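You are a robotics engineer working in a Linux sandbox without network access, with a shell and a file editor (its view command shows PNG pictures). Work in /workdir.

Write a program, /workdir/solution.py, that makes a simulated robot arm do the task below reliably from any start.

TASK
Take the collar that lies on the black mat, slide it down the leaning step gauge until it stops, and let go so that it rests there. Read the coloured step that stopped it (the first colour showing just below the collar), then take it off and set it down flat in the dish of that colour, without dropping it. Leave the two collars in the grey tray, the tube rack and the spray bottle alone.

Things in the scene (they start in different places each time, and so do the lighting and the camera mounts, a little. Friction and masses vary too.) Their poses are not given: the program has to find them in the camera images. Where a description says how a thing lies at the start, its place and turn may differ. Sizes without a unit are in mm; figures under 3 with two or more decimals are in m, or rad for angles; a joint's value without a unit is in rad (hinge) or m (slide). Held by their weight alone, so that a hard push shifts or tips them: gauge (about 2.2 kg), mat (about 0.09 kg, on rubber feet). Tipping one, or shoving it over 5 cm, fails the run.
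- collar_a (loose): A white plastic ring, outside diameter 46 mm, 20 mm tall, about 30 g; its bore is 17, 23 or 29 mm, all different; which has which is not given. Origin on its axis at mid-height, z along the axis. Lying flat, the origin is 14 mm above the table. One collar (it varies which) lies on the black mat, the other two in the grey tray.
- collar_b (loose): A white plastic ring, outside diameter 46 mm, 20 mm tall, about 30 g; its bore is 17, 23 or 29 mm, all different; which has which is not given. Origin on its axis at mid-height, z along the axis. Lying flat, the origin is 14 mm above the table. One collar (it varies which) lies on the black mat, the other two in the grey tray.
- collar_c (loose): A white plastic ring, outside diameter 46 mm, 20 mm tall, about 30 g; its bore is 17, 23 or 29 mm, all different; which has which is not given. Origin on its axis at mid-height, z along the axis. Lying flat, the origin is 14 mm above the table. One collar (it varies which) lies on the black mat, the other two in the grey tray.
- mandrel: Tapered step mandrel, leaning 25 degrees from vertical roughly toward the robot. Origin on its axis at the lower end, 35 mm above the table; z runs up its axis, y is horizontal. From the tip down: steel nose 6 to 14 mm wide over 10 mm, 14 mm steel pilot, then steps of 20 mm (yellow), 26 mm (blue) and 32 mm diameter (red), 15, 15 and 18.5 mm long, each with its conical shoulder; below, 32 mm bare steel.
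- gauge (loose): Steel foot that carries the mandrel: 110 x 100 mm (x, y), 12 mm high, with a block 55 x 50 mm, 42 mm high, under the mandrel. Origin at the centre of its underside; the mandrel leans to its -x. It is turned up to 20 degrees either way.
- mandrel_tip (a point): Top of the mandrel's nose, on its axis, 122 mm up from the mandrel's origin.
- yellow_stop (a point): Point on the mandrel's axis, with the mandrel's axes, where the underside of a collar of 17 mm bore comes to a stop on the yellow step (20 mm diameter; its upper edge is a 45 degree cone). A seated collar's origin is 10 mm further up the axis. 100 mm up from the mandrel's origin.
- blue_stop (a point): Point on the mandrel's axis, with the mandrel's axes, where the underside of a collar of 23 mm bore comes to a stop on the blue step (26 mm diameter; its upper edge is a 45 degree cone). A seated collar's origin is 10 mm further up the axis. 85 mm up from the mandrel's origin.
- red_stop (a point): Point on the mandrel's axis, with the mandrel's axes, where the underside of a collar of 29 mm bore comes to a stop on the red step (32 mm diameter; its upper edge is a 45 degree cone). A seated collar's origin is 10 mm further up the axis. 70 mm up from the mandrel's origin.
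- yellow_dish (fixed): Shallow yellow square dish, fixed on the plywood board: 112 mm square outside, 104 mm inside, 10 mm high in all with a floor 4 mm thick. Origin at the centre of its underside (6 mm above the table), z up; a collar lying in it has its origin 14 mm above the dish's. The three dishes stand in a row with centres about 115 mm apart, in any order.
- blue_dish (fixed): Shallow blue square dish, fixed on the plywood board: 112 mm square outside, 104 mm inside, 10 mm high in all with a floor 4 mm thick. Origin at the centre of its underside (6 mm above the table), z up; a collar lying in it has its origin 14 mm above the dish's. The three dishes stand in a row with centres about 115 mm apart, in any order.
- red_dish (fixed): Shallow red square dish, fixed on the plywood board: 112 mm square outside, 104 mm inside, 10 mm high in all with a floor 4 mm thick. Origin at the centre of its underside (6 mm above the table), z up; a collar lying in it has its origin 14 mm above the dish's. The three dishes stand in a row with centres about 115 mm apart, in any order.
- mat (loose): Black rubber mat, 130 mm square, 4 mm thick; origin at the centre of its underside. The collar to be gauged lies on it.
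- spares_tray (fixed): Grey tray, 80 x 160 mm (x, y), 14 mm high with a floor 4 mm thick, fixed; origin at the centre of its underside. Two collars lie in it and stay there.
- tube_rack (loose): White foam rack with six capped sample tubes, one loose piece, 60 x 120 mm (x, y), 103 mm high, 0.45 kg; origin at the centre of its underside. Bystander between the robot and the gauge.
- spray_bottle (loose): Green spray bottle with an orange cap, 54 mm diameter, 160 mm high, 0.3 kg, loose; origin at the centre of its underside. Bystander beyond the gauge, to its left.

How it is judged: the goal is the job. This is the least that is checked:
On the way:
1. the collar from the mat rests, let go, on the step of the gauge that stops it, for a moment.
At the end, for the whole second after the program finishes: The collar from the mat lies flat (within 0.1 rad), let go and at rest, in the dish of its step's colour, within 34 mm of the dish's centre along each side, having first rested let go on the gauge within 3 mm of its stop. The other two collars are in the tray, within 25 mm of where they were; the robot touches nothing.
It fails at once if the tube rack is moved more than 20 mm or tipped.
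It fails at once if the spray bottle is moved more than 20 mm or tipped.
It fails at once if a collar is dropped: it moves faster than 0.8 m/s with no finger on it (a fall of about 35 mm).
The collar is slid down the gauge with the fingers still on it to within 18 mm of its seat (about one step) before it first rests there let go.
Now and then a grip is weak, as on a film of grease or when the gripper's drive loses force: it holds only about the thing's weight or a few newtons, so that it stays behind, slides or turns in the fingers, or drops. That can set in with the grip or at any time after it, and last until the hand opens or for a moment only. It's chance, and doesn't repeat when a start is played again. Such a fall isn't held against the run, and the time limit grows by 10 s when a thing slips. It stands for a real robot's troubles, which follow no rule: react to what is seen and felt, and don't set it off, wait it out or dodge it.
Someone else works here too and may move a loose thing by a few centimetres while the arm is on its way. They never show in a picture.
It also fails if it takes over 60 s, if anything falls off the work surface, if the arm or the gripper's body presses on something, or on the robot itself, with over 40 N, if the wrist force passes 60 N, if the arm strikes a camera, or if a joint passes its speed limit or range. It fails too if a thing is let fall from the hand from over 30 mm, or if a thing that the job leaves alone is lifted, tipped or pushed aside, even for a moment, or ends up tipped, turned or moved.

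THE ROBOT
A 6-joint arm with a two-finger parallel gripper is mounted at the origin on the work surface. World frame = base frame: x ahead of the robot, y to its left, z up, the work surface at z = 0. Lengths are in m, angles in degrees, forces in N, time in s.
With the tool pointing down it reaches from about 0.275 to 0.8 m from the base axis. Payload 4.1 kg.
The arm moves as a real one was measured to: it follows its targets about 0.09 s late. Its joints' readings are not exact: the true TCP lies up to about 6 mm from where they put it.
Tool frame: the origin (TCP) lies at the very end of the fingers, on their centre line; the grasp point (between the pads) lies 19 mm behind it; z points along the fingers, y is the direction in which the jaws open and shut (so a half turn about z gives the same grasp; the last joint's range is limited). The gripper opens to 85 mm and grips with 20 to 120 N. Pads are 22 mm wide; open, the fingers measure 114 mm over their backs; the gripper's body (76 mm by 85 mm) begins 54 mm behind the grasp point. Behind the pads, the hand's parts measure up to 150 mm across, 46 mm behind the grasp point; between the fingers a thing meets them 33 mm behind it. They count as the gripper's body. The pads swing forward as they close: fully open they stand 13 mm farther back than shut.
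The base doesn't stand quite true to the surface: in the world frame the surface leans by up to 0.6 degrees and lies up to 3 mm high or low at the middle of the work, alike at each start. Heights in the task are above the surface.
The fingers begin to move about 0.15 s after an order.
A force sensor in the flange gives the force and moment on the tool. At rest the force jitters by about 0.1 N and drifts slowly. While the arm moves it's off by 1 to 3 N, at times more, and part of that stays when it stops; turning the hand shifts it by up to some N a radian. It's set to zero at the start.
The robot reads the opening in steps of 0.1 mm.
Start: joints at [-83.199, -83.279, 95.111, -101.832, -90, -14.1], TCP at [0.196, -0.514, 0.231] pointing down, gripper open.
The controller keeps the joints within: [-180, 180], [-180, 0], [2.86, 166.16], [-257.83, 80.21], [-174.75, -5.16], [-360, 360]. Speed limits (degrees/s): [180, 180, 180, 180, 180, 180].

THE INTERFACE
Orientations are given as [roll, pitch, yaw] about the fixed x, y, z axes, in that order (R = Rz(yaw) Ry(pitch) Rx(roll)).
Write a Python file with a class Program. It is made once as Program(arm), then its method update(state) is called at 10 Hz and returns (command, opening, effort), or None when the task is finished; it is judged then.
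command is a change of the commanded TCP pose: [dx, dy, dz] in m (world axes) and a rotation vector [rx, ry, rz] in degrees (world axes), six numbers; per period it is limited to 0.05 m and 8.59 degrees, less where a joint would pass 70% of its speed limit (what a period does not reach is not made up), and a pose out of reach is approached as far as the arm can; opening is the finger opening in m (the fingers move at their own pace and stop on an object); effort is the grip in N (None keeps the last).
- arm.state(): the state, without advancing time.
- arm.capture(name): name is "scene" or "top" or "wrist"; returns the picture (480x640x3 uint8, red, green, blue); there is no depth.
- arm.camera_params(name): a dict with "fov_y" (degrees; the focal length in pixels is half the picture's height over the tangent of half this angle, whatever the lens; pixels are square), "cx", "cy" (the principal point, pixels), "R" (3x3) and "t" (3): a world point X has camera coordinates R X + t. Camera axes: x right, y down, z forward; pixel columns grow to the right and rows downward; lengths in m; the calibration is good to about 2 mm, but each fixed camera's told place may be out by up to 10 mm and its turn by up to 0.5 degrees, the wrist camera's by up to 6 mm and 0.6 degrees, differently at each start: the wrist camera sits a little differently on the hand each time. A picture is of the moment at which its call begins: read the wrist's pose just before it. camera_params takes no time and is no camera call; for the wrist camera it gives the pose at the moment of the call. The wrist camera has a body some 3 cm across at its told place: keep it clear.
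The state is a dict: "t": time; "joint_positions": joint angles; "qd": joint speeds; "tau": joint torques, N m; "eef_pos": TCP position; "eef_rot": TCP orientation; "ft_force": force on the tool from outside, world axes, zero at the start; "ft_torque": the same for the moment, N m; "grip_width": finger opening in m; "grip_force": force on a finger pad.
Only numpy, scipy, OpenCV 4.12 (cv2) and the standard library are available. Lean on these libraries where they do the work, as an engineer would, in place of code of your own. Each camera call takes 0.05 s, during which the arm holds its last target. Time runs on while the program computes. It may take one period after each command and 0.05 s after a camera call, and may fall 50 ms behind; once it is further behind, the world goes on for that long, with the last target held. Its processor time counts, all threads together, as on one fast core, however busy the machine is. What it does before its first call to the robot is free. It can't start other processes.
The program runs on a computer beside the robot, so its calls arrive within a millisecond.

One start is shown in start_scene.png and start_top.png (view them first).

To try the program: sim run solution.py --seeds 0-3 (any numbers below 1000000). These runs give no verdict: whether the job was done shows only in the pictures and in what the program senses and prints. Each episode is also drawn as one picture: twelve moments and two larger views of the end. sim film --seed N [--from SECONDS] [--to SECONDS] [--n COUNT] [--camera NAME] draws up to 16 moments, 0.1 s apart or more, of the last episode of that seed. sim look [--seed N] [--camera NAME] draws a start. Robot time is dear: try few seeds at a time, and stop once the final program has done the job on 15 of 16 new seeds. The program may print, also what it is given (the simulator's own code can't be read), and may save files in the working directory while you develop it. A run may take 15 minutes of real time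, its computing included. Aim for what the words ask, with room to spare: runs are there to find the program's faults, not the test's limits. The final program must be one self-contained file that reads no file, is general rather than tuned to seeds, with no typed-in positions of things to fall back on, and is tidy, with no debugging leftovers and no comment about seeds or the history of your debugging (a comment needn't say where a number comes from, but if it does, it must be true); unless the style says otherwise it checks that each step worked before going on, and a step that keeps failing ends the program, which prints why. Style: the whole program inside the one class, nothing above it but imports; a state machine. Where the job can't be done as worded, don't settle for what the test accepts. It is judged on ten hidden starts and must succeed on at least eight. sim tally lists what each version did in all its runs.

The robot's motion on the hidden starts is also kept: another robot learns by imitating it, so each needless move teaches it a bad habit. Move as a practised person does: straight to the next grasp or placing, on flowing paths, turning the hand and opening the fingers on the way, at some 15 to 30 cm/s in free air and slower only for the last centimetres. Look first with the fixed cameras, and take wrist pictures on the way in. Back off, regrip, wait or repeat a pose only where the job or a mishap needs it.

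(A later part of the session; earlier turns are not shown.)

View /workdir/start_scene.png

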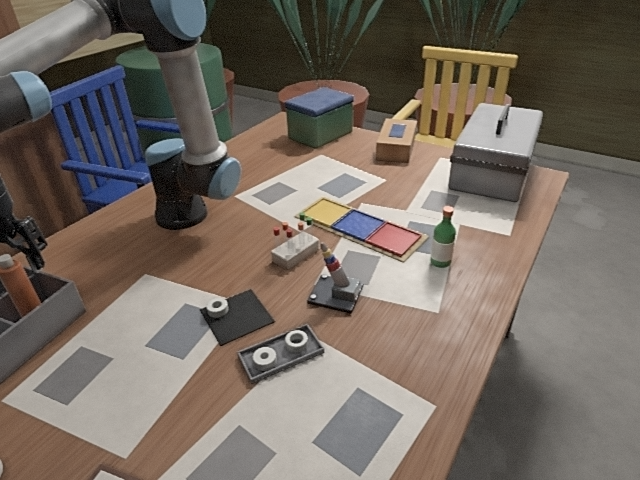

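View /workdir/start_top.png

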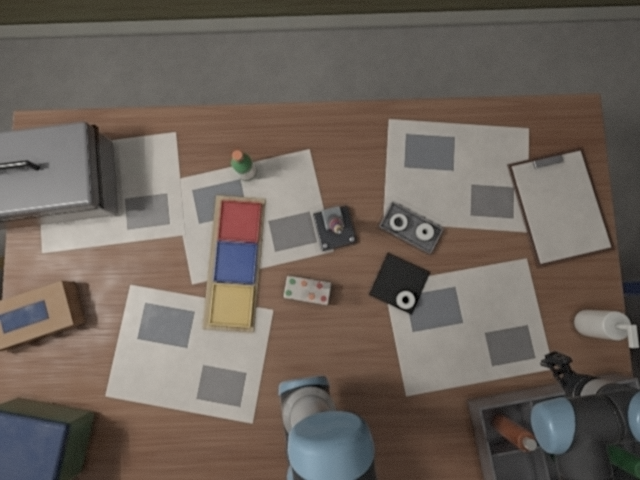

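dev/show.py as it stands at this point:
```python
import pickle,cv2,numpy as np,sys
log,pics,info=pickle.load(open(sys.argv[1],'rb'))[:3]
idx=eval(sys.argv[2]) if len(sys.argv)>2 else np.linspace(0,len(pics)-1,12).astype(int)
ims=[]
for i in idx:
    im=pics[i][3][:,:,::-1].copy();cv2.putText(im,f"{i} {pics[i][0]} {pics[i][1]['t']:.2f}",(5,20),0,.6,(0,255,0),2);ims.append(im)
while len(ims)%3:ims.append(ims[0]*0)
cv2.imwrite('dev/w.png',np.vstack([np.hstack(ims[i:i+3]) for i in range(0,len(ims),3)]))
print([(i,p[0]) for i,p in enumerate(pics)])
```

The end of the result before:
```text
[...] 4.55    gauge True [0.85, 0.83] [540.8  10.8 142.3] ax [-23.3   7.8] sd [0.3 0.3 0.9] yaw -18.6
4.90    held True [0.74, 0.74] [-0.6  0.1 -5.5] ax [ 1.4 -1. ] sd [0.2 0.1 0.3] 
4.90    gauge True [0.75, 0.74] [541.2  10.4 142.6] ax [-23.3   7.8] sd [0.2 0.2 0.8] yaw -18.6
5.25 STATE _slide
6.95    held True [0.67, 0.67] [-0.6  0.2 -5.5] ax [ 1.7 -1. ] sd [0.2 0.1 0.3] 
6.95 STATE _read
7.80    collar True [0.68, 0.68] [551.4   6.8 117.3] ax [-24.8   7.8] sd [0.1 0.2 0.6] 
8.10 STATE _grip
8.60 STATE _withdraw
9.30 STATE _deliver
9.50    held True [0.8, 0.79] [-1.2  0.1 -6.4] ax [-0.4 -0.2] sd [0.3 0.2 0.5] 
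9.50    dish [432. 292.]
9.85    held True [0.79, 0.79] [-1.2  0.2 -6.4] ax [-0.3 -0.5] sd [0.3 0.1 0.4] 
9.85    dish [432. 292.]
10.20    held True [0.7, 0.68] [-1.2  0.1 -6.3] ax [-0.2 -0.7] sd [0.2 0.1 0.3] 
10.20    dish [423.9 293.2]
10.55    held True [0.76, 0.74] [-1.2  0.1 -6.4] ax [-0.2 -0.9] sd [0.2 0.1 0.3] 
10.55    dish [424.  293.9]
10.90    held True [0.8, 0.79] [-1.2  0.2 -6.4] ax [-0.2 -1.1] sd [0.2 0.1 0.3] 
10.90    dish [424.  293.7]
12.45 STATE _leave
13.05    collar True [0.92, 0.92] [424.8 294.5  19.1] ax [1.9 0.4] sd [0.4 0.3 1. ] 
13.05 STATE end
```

View /workdir/pics/film_16_0.png

```bash
cd /workdir; cat > dev/log.py <<'E'
import pickle,numpy as np,sys
from scipy.spatial.transform import Rotation as Ro
np.set_printoptions(precision=1,suppress=True,linewidth=170)
log,pics,info=pickle.load(open('data/r_%s.pkl'%sys.argv[1],'rb'));a,b=map(float,sys.argv[2:4])
print(np.array(info['by'])*1e3,info['mount'][:3,3]*1e3);pp=None
for st,T,n,c,G,Hd in log:
    v=0 if pp is None else np.linalg.norm(T[:3,3]-pp)*1e4;pp=T[:3,3]
    if a<=st['t']<=b:
        s='%.2f %-9s'%(st['t'],n)+f"{st['eef_pos']*1e3} v{v:.0f} rot{st['eef_rot']} F{st['ft_force']} w{st['grip_width']*1e3:.1f} g{st['grip_force']:.0f} cpu{c*1e3:.0f}"
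        if n in('_slide','_withdraw','_read') :
            B=np.eye(4);B[:3,:3]=Ro.from_euler('xyz',st['eef_rot'],degrees=True).as_matrix();B[:3,3]=st['eef_pos']
            s+=f" G{(np.linalg.inv(G)@B@Hd)[:3,3]*1e3-[0,0,10]} Fg{G[:3,:3].T@st['ft_force']}"
        print(s)
E
python3 dev/log.py 0435_5590 0 14; python3 dev/show.py data/r_0435_5590.pkl "[7,8,9,12,13,14,15,16,17,20,24,25]"
```

View /workdir/dev/w.png

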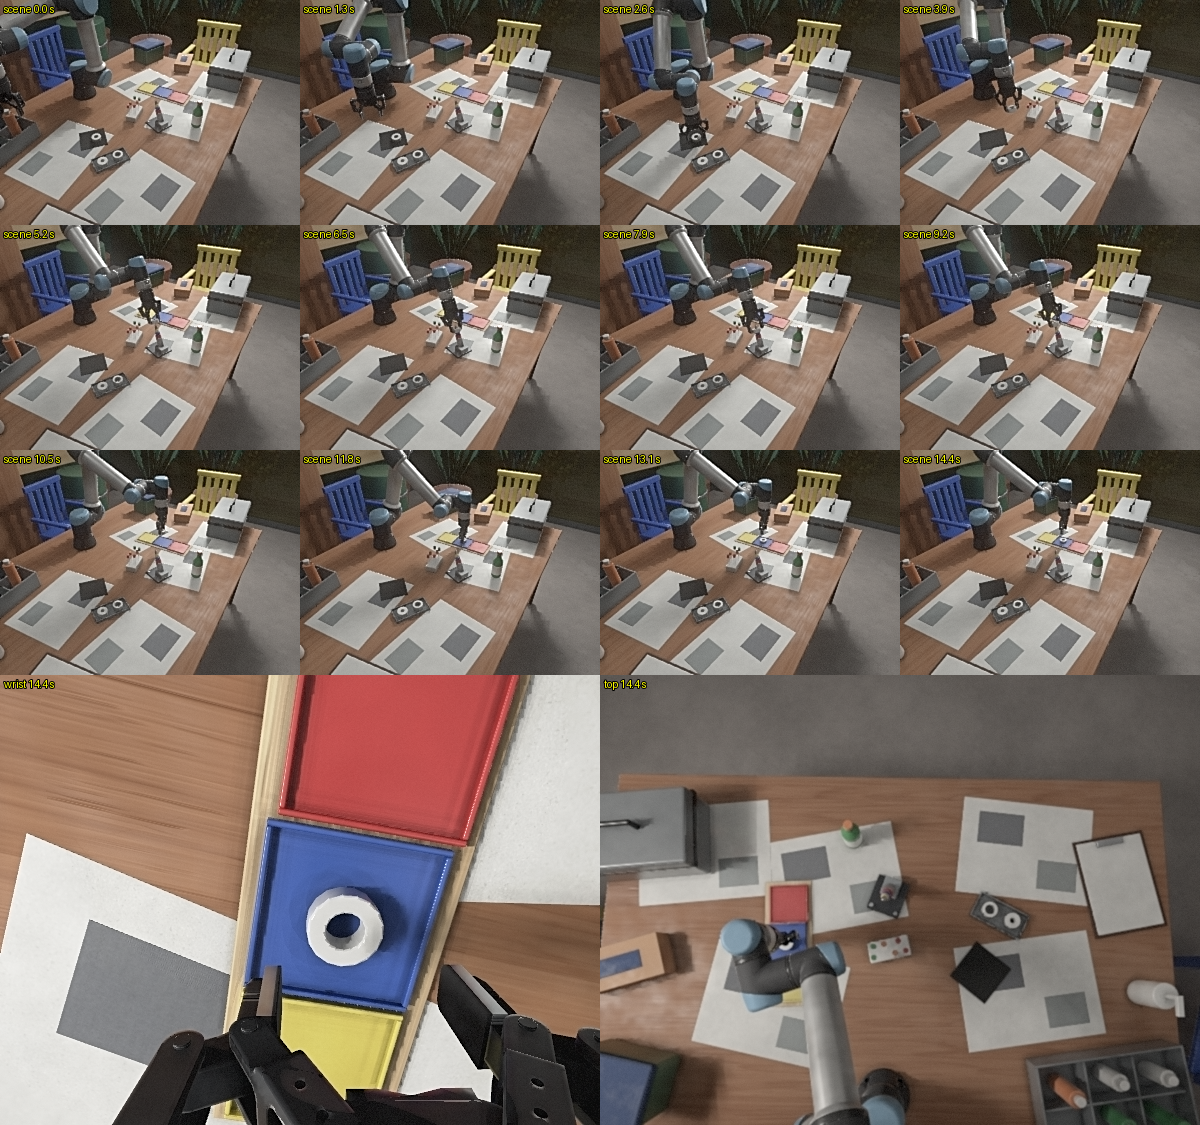

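```text
[[736.8 102.3 160.   35. ]
 [422.   34.  103.   30. ]
 [412.5 -56.5 103.   30. ]] [-2.6  2.2 -5.9]
0.00 _reach   [ 196.2 -513.8  231.3] v0 rot[-180.     0.   -69.1] F[0. 0. 0.] w85.4 g0 cpu147
0.25 _reach   [ 197.3 -511.7  231. ] v137 rot[-180.     0.   -69.1] F[-0.5 -0.9 -0.3] w85.4 g0 cpu0
0.35 _reach   [ 201.7 -504.   230.3] v204 rot[-180.     0.   -69.1] F[-0.8  0.6  0.7] w85.0 g0 cpu0
0.45 _reach   [ 210.  -491.7  228.8] v274 rot[-180.    0.  -69.] F[-0.5 -0.7  0.6] w85.0 g0 cpu37
0.60 _reach   [ 223.3 -472.9  225.6] v302 rot[-180.     0.   -68.2] F[-2.  -2.   0.3] w85.0 g0 cpu0
0.70 _reach   [ 238.2 -452.3  220. ] v301 rot[-179.9    0.1  -66.4] F[-1.8 -0.5  0.1] w85.0 g0 cpu0
0.80 _reach   [ 255.  -428.9  212.2] v299 rot[-179.9    0.1  -63.2] F[-1.4  0.3 -0.5] w85.0 g0 cpu29
0.95 _reach   [ 272.9 -404.   201.9] v300 rot[-179.9    0.1  -58.9] F[-2.7 -2.4  0.3] w85.0 g0 cpu0
1.05 _reach   [ 288.  -383.5  191.2] v300 rot[-179.8    0.1  -54.7] F[-1.6 -0.   0.2] w79.4 g0 cpu0
1.15 _reach   [ 303.7 -361.8  178. ] v296 rot[-179.8    0.1  -50.1] F[-1.2 -0.1  0. ] w68.3 g0 cpu23
1.30 _reach   [ 320.1 -339.4  161.8] v298 rot[-179.8    0.   -45.2] F[-4.4 -1.5  1.1] w68.0 g0 cpu0
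1.40 _reach   [ 333.2 -321.8  145.4] v299 rot[-179.8    0.   -41.7] F[-2.6  1.7 -0.3] w68.0 g0 cpu0
1.50 _reach   [ 346.1 -304.2  125.3] v295 rot[-179.8    0.   -38.7] F[-2.4  1.4  0.2] w68.0 g0 cpu34
1.65 _reach   [ 358.  -288.   100.6] v246 rot[-179.8    0.   -36.8] F[-2.5  0.1  2.2] w68.0 g0 cpu0
1.75 _reach   [ 365.2 -278.3   77.7] v176 rot[-179.8    0.1  -36.4] F[-2.5  1.2 -0.9] w68.0 g0 cpu0
1.85 _reach   [ 369.2 -272.3   55.8] v109 rot[-179.8    0.2  -36.3] F[-2.   0.2 -1. ] w68.0 g0 cpu58
2.00 _reach   [ 371.  -270.    38.3] v70 rot[-179.9    0.2  -36.3] F[-2.9 -0.1  0.4] w68.0 g0 cpu1
2.10 _reach   [ 371.4 -269.8   29.2] v70 rot[-179.9    0.3  -36.3] F[-3.4 -0.1 -0.2] w68.0 g0 cpu1
2.20 _reach   [ 371.5 -269.9   21.9] v71 rot[-180.     0.3  -36.3] F[-3.7  0.1  0.1] w68.0 g0 cpu63
2.35 _reach   [ 371.6 -270.    14.4] v30 rot[180.    0.4 -36.3] F[-2.9 -0.4  0.1] w68.0 g0 cpu0
2.45 _grip    [ 371.5 -269.9    9. ] v0 rot[179.9   0.5 -36.3] F[-3.2  0.5 -0.4] w68.0 g0 cpu0
2.55 _grip    [ 371.5 -269.9    6.4] v0 rot[179.9   0.6 -36.3] F[-2.9 -0.3 -0.5] w68.0 g0 cpu0
2.65 _grip    [ 371.5 -270.     6.1] v0 rot[179.9   0.5 -36.3] F[-2.4 -0.2 -0.3] w62.2 g0 cpu0
2.75 _grip    [ 371.5 -270.     6.1] v0 rot[179.9   0.5 -36.3] F[-2.9 -0.2 -0.1] w47.5 g0 cpu0
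2.85 _grip    [ 371.6 -270.1    6.4] v0 rot[179.9   0.5 -36.3] F[-5.7  2.6  8.2] w45.0 g34 cpu0
2.95 _carry   [ 371.6 -270.1    6.3] v79 rot[179.9   0.5 -36.3] F[-5.5  2.8  7.9] w45.0 g34 cpu1
3.05 _carry   [ 371.5 -269.8    8.3] v138 rot[179.9   0.6 -36.3] F[-2.3 -0.4 -1.3] w44.9 g36 cpu0
3.15 _carry   [ 371.8 -269.3   17. ] v213 rot[179.9   0.6 -36.3] F[-2.8 -0.5 -2. ] w44.9 g36 cpu15
3.30 _carry   [ 373.  -267.3   33.2] v280 rot[-179.9    0.4  -36.2] F[-3.2 -0.7 -2.9] w44.9 g36 cpu0
3.40 _carry   [ 376.1 -262.2   53.5] v301 rot[-179.5   -0.5  -35.8] F[-4.1 -1.3 -0.6] w44.9 g36 cpu0
3.50 _carry   [ 381.9 -251.7   78.5] v301 rot[-179.1   -2.2  -34.9] F[-2.4 -0.3 -1.5] w44.9 g36 cpu18
3.65 _carry   [ 390.6 -234.5  104.3] v300 rot[-178.7   -4.6  -33.4] F[-4.3 -1.4 -2.8] w44.9 g36 cpu0
3.75 _carry   [ 400.2 -216.4  122.9] v300 rot[-178.4   -7.3  -31.8] F[-3.4 -0.8 -1.6] w44.9 g36 cpu1
3.85 _carry   [ 411.5 -194.7  139.9] v300 rot[-178.2  -10.5  -29.8] F[-2.7 -1.3 -0.3] w44.9 g36 cpu14
4.00 _carry   [ 424.5 -169.3  155.2] v300 rot[-178.2  -14.2  -27.6] F[-5.  -1.3 -2.2] w44.9 g36 cpu0
4.10 _carry   [ 436.6 -146.7  165.5] v300 rot[-178.3  -17.4  -25.7] F[-3.3 -2.1 -1.5] w44.9 g36 cpu0
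4.20 _carry   [ 449.9 -121.6  174.6] v317 rot[-178.5  -20.4  -23.8] F[-2.9 -1.9 -0.6] w44.9 g36 cpu27
4.35 _carry   [464.3 -92.8 181.4] v308 rot[-178.8  -23.2  -21.7] F[-4.  -4.1 -3.3] w44.9 g36 cpu0
4.45 _carry   [476.3 -66.8 183.6] v297 rot[-179.1  -24.8  -20. ] F[-3.4 -0.9 -3.1] w44.9 g36 cpu0
4.55 _carry   [490.1 -39.8 184.6] v228 rot[-179.3  -25.7  -18.9] F[-3.2 -0.  -3. ] w44.9 g36 cpu26
4.70 _carry   [505.3 -13.5 183.4] v159 rot[-179.4  -26.   -18.5] F[-4.9 -2.7 -1.3] w44.9 g36 cpu0
4.80 _carry   [516.5   1.6 180.1] v99 rot[-179.3  -26.   -18.5] F[-4.1 -1.  -2.4] w44.9 g36 cpu0
4.90 _carry   [525.2  11.3 174. ] v72 rot[-179.2  -26.1  -18.5] F[-3.2 -0.7 -1.8] w44.9 g36 cpu26
5.05 _carry   [531.1  14.5 166.3] v69 rot[-179.2  -26.1  -18.5] F[-4.  -1.2 -1.5] w44.9 g36 cpu0
5.15 _carry   [534.   13.4 160.5] v53 rot[-179.2  -26.1  -18.5] F[-5.2 -1.5 -2.5] w44.9 g36 cpu0
5.25 _slide   [536.6  12.3 154.6] v50 rot[-179.1  -26.1  -18.5] F[-4.  -2.3 -1.9] w44.9 g36 cpu0 G[-0.2  0.1  8.4] Fg[-3.6 -3.5 -0.5]
5.35 _slide   [538.8  11.5 149.8] v50 rot[-179.1  -26.1  -18.5] F[-3.7 -0.5 -1.4] w44.9 g36 cpu0 G[-0.1  0.1  3.1] Fg[-3.7 -1.7  0.1]
5.45 _slide   [540.8  10.8 145.3] v50 rot[-179.1  -26.1  -18.5] F[-4.  -1.4 -1.6] w44.9 g36 cpu0 G[-0.1  0.  -2. ] Fg[-3.7 -2.6 -0. ]
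5.55 _slide   [542.8  10.1 140.7] v50 rot[-179.1  -26.1  -18.5] F[-3.7 -0.9 -1.2] w44.9 g36 cpu0 G[-0.1  0.1 -6.9] Fg[-3.5 -2.   0.2]
5.65 _slide   [544.8   9.4 136.2] v50 rot[-179.1  -26.1  -18.5] F[-4.5 -1.  -1.6] w44.9 g36 cpu0 G[ -0.1   0.1 -11.9] Fg[-4.2 -2.3  0.2]
5.75 _slide   [546.8   8.8 131.7] v50 rot[-179.1  -26.1  -18.5] F[-3.4 -1.3 -1.6] w44.9 g36 cpu0 G[ -0.1   0.1 -16.9] Fg[-3.2 -2.4 -0.3]
5.85 _slide   [548.7   8.1 127.1] v40 rot[-179.1  -26.1  -18.5] F[-3.6 -0.8 -2.3] w44.9 g36 cpu0 G[ -0.1   0.  -22. ] Fg[-3.8 -1.9 -0.8]
5.95 _slide   [550.6   7.5 122.8] v24 rot[-179.1  -26.1  -18.5] F[-3.  -1.4 -2. ] w44.9 g36 cpu0 G[ -0.1   0.  -26.7] Fg[-3.  -2.3 -0.8]
6.05 _slide   [552.    7.  119.5] v14 rot[-179.1  -26.1  -18.5] F[-4.  -0.9 -2. ] w44.9 g36 cpu0 G[ -0.1   0.  -30.3] Fg[-4.  -2.1 -0.4]
6.15 _slide   [552.9   6.6 117.4] v9 rot[-179.1  -26.1  -18.5] F[-3.6 -0.7 -2.3] w44.9 g36 cpu0 G[ -0.1   0.  -32.6] Fg[-3.8 -1.8 -0.8]
6.25 _slide   [553.5   6.5 116.1] v8 rot[-179.1  -26.1  -18.5] F[-3.8 -1.1 -2.3] w44.9 g36 cpu0 G[ -0.1   0.  -34. ] Fg[-3.9 -2.2 -0.7]
6.35 _slide   [553.8   6.3 115.3] v8 rot[-179.1  -26.1  -18.5] F[-3.5 -0.7 -1.9] w44.9 g36 cpu0 G[ -0.1   0.  -34.9] Fg[-3.6 -1.8 -0.4]
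6.45 _slide   [554.2   6.2 114.6] v8 rot[-179.1  -26.1  -18.5] F[-3.7 -0.8 -2.1] w44.9 g36 cpu0 G[ -0.1   0.  -35.7] Fg[-3.8 -1.9 -0.5]
6.55 _slide   [554.5   6.1 113.9] v8 rot[-179.1  -26.1  -18.5] F[-4.  -1.2 -1.9] w44.9 g36 cpu0 G[ -0.1   0.1 -36.5] Fg[-3.9 -2.4 -0.3]
6.65 _slide   [554.8   5.9 113.3] v8 rot[-179.1  -26.1  -18.5] F[-7.  -1.6  1.7] w44.9 g36 cpu0 G[ -0.   -0.  -37.2] Fg[-4.9 -3.7  4.1]
6.75 _slide   [555.2   5.7 112.9] v1 rot[-179.2  -26.2  -18.5] F[-12.4  -0.5   9.1] w44.9 g37 cpu0 G[  0.2  -0.1 -37.8] Fg[-6.7 -4.5 13.1]
6.85 _slide   [555.6   5.6 112.7] v0 rot[-179.1  -26.2  -18.5] F[-12.   -0.3  10.5] w44.9 g37 cpu1 G[  0.5  -0.1 -38.1] Fg[-5.9 -4.1 14.3]
6.95 _read    [555.7   5.6 112.7] v0 rot[-179.1  -26.2  -18.5] F[-12.6   0.   10.6] w44.9 g37 cpu14 G[  0.6  -0.1 -38. ] Fg[-6.4 -4.  14.6]
7.10 _read    [555.7   5.6 112.8] v0 rot[-179.1  -26.2  -18.5] F[-12.4   0.1  10.2] w44.9 g37 cpu0 G[  0.6  -0.1 -38. ] Fg[-6.4 -3.9 14.2]
7.20 _read    [555.5   5.7 112.3] v0 rot[-179.1  -26.2  -18.5] F[-3.9 -0.1 -2.3] w50.7 g0 cpu0 G[  0.2  -0.1 -38.3] Fg[-4.3 -1.3 -0.5]
7.30 _read    [555.4   5.8 111.9] v0 rot[-179.1  -26.1  -18.5] F[-3.5 -0.4 -2.3] w65.3 g0 cpu0 G[ -0.1  -0.  -38.6] Fg[-3.9 -1.5 -0.7]
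7.40 _read    [555.4   5.8 111.9] v0 rot[-179.1  -26.1  -18.5] F[-3.5 -0.7 -2.2] w68.0 g0 cpu0 G[ -0.1  -0.1 -38.6] Fg[-3.8 -1.8 -0.6]
7.50 _read    [555.3   5.8 111.9] v0 rot[-179.1  -26.1  -18.5] F[-3.5 -0.8 -2.2] w68.0 g0 cpu0 G[ -0.1  -0.1 -38.6] Fg[-3.7 -1.9 -0.7]
7.60 _read    [555.3   5.8 111.9] v0 rot[-179.1  -26.1  -18.5] F[-3.6 -0.6 -2.2] w68.0 g0 cpu0 G[ -0.1  -0.1 -38.6] Fg[-3.8 -1.7 -0.6]
7.70 _read    [555.3   5.8 111.9] v0 rot[-179.1  -26.1  -18.5] F[-3.6 -0.6 -2.2] w68.0 g0 cpu0 G[ -0.1  -0.1 -38.7] Fg[-3.8 -1.8 -0.6]
7.80 _read    [555.3   5.8 111.9] v0 rot[-179.1  -26.1  -18.5] F[-3.3 -0.4 -2.3] w68.0 g0 cpu25 G[ -0.1  -0.  -38.7] Fg[-3.7 -1.4 -0.8]
8.00 _read    [555.3   5.8 111.9] v0 rot[-179.1  -26.1  -18.5] F[-3.5 -0.4 -2.2] w68.0 g0 cpu0 G[ -0.1  -0.1 -38.7] Fg[-3.8 -1.4 -0.7]
8.10 _grip    [555.4   5.8 111.9] v0 rot[-179.1  -26.1  -18.5] F[-3.2 -0.2 -2.1] w68.0 g0 cpu0
8.20 _grip    [555.4   5.8 111.9] v0 rot[-179.1  -26.1  -18.5] F[-3.3 -0.6 -2.3] w68.0 g0 cpu0
8.30 _grip    [555.4   5.8 111.9] v0 rot[-179.1  -26.1  -18.5] F[-3.1 -0.5 -2.6] w62.2 g0 cpu0
8.40 _grip    [555.4   5.8 111.9] v0 rot[-179.1  -26.1  -18.5] F[-3.4 -0.7 -2.4] w47.5 g0 cpu0
8.50 _grip    [555.3   5.7 112. ] v0 rot[-179.1  -26.1  -18.5] F[-5.3 -1.1 -0.1] w45.0 g35 cpu0
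8.60 _withdraw[555.4   5.7 112. ] v25 rot[-179.1  -26.1  -18.5] F[-5.5 -1.2  0.1] w45.0 g35 cpu0 G[ -0.7   0.  -37.5] Fg[-4.4 -2.9  2.1]
8.70 _withdraw[555.    5.9 112.5] v50 rot[-179.1  -26.1  -18.5] F[-3.3 -0.8 -2.4] w44.9 g36 cpu0 G[ -0.8   0.1 -36.9] Fg[-3.6 -1.8 -1. ]
8.80 _withdraw[553.8   6.3 115. ] v75 rot[-179.1  -26.1  -18.5] F[-3.  -0.9 -2.8] w44.9 g36 cpu0 G[ -0.9   0.1 -34. ] Fg[-3.5 -1.8 -1.5]
8.90 _withdraw[551.7   7.1 120. ] v80 rot[-179.1  -26.1  -18.5] F[-3.7 -1.6 -3.1] w44.9 g36 cpu0 G[ -0.9   0.1 -28.5] Fg[-4.  -2.7 -1.5]
9.00 _withdraw[548.8   8.  126.8] v80 rot[-179.1  -26.1  -18.5] F[-4.  -1.8 -1.8] w44.9 g36 cpu0 G[ -0.9   0.1 -21.1] Fg[-3.7 -3.  -0.4]
9.10 _withdraw[545.7   9.1 134. ] v80 rot[-179.1  -26.1  -18.5] F[-4.1 -1.2 -2.7] w44.9 g36 cpu0 G[ -0.8   0.1 -13.2] Fg[-4.3 -2.4 -1. ]
9.20 _withdraw[542.5  10.2 141.3] v80 rot[-179.1  -26.1  -18.5] F[-3.4 -1.8 -2.4] w44.9 g36 cpu1 G[-0.8  0.1 -5.1] Fg[-3.4 -2.8 -1.1]
9.30 _deliver [539.4  11.3 148.6] v100 rot[-179.1  -26.1  -18.5] F[-3.5 -1.4 -2.6] w44.9 g36 cpu2
9.40 _deliver [535.7  13.3 155.9] v157 rot[-179.1  -26.1  -18.6] F[-4.1 -1.8 -2.1] w44.9 g36 cpu0
9.50 _deliver [530.3  19.9 162.7] v228 rot[-179.1  -26.1  -18.5] F[-3.6 -1.8 -2.4] w44.9 g36 cpu12
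9.65 _deliver [522.   35.2 167.5] v290 rot[-179.2  -25.7  -18.1] F[-2.7 -4.1 -1.9] w44.9 g36 cpu0
9.75 _deliver [513.1  56.1 168. ] v300 rot[-179.6  -24.5  -16.6] F[-4.  -2.9 -1.9] w44.9 g36 cpu0
9.85 _deliver [502.8  82.6 165.6] v300 rot[179.8 -22.2 -13.5] F[-4.3 -1.6 -0.9] w44.9 g36 cpu17
10.00 _deliver [491.8 112.4 160.2] v300 rot[179.1 -18.6  -9. ] F[-4.6 -1.9 -2.4] w44.9 g36 cpu0
10.10 _deliver [483.2 137.8 153.5] v300 rot[178.8 -15.   -4.5] F[-3.7 -2.3 -0.7] w44.9 g36 cpu0
10.20 _deliver [474.2 164.8 144.9] v319 rot[178.8 -10.9   0.4] F[-5.9 -1.6 -2. ] w44.9 g36 cpu13
10.35 _deliver [463.4 193.8 133.4] v308 rot[179.2  -6.7   5.5] F[-5.1 -5.6 -0.8] w44.9 g36 cpu0
10.45 _deliver [452.9 218.1 121.7] v303 rot[179.7  -3.7   9.2] F[-5.9 -1.9 -0.9] w44.9 g36 cpu0
10.55 _deliver [443.3 242.8 106.7] v284 rot[-179.7   -1.4   12.1] F[-4.8 -3.2  1. ] w44.9 g36 cpu16
10.70 _deliver [434.7 267.   87.3] v214 rot[-179.4   -0.    13.8] F[-4.1 -4.7  2.8] w44.9 g36 cpu0
10.80 _deliver [429.6 282.1  69.1] v143 rot[-179.2    0.2   14. ] F[-6.8 -4.   0.1] w44.9 g36 cpu1
10.90 _deliver [426.3 290.8  51.6] v82 rot[-179.2    0.3   14.1] F[-5.2 -3.1 -0.9] w44.9 g36 cpu15
11.05 _deliver [425.2 294.1  37.7] v70 rot[-179.1    0.2   14.1] F[-5.  -3.   0.3] w44.9 g36 cpu0
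11.15 _deliver [425.2 294.3  30.4] v40 rot[-179.     0.2   14.1] F[-6.5 -3.2 -0.7] w44.9 g36 cpu1
11.25 _deliver [425.1 294.2  24.2] v12 rot[-179.     0.2   14.1] F[-6.2 -3.2 -0.4] w44.9 g36 cpu0
11.35 _deliver [425.  294.2  20.6] v12 rot[-179.     0.2   14.1] F[-6.6 -3.1 -0.7] w44.9 g36 cpu0
11.45 _deliver [425.1 294.3  19.2] v12 rot[-179.     0.2   14.1] F[-6.2 -3.2 -0.6] w44.9 g36 cpu0
11.55 _deliver [425.1 294.3  18. ] v12 rot[-179.     0.2   14.1] F[-5.8 -2.7 -0.2] w44.9 g36 cpu0
11.65 _deliver [425.1 294.3  16.8] v12 rot[-179.     0.2   14.1] F[-5.9 -2.9  0.3] w44.9 g36 cpu0
11.75 _deliver [425.1 294.3  15.6] v12 rot[-179.     0.2   14.1] F[-5.6 -3.7  0. ] w44.9 g36 cpu0
11.85 _deliver [425.2 294.3  14.4] v12 rot[-179.     0.2   14.1] F[-5.8 -3.5 -0.1] w44.9 g36 cpu0
11.95 _deliver [425.1 294.3  13.2] v12 rot[-179.     0.2   14.1] F[-4.8 -3.3 -0.6] w44.9 g36 cpu0
12.05 _deliver [425.4 294.4  12.3] v13 rot[-179.     0.1   14.1] F[-6.2 -3.3  6.9] w44.9 g36 cpu0
12.15 _deliver [425.5 294.4  12.1] v0 rot[-179.     0.1   14.1] F[-8.2 -4.3  9.7] w44.9 g37 cpu1
12.25 _deliver [425.5 294.4  12.4] v0 rot[-179.     0.1   14.1] F[-5.5 -3.   0. ] w50.9 g0 cpu0
12.35 _deliver [425.4 294.4  12.3] v0 rot[-179.     0.1   14.1] F[-5.6 -3.  -0.2] w65.3 g0 cpu0
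12.45 _leave   [425.4 294.3  12.3] v52 rot[-179.     0.1   14.1] F[-5.9 -3.1  0. ] w68.0 g0 cpu0
12.55 _leave   [425.3 294.3  13.7] v130 rot[-179.     0.2   14.1] F[-5.8 -2.7 -0.2] w68.0 g0 cpu0
12.65 _leave   [425.2 294.2  20.4] v169 rot[-179.     0.2   14.1] F[-5.6 -2.9 -0.9] w68.0 g0 cpu0
12.75 _leave   [425.3 294.3  33.7] v169 rot[-179.     0.2   14.1] F[-6.9 -3.3  0.2] w68.0 g0 cpu0
12.85 _leave   [425.5 294.4  50.2] v130 rot[-179.     0.2   14.1] F[-6.6 -3.2 -0.1] w68.0 g0 cpu0
12.95 _leave   [425.6 294.4  66.1] v52 rot[-179.     0.1   14.1] F[-5.8 -4.1  0.5] w68.0 g0 cpu0
13.05 end      [425.7 294.5  77.4] v0 rot[-179.     0.1   14.1] F[-5.5 -3.5  0.6] w68.0 g0 cpu23
Traceback (most recent call last):
  File "/workdir/dev/show.py", line 6, in <module>
    im=pics[i][3][:,:,::-1].copy();cv2.putText(im,f"{i} {pics[i][0]} {pics[i][1]['t']:.2f}",(5,20),0,.6,(0,255,0),2);ims.append(im)
       ~~~~^^^
IndexError: list index out of range
```

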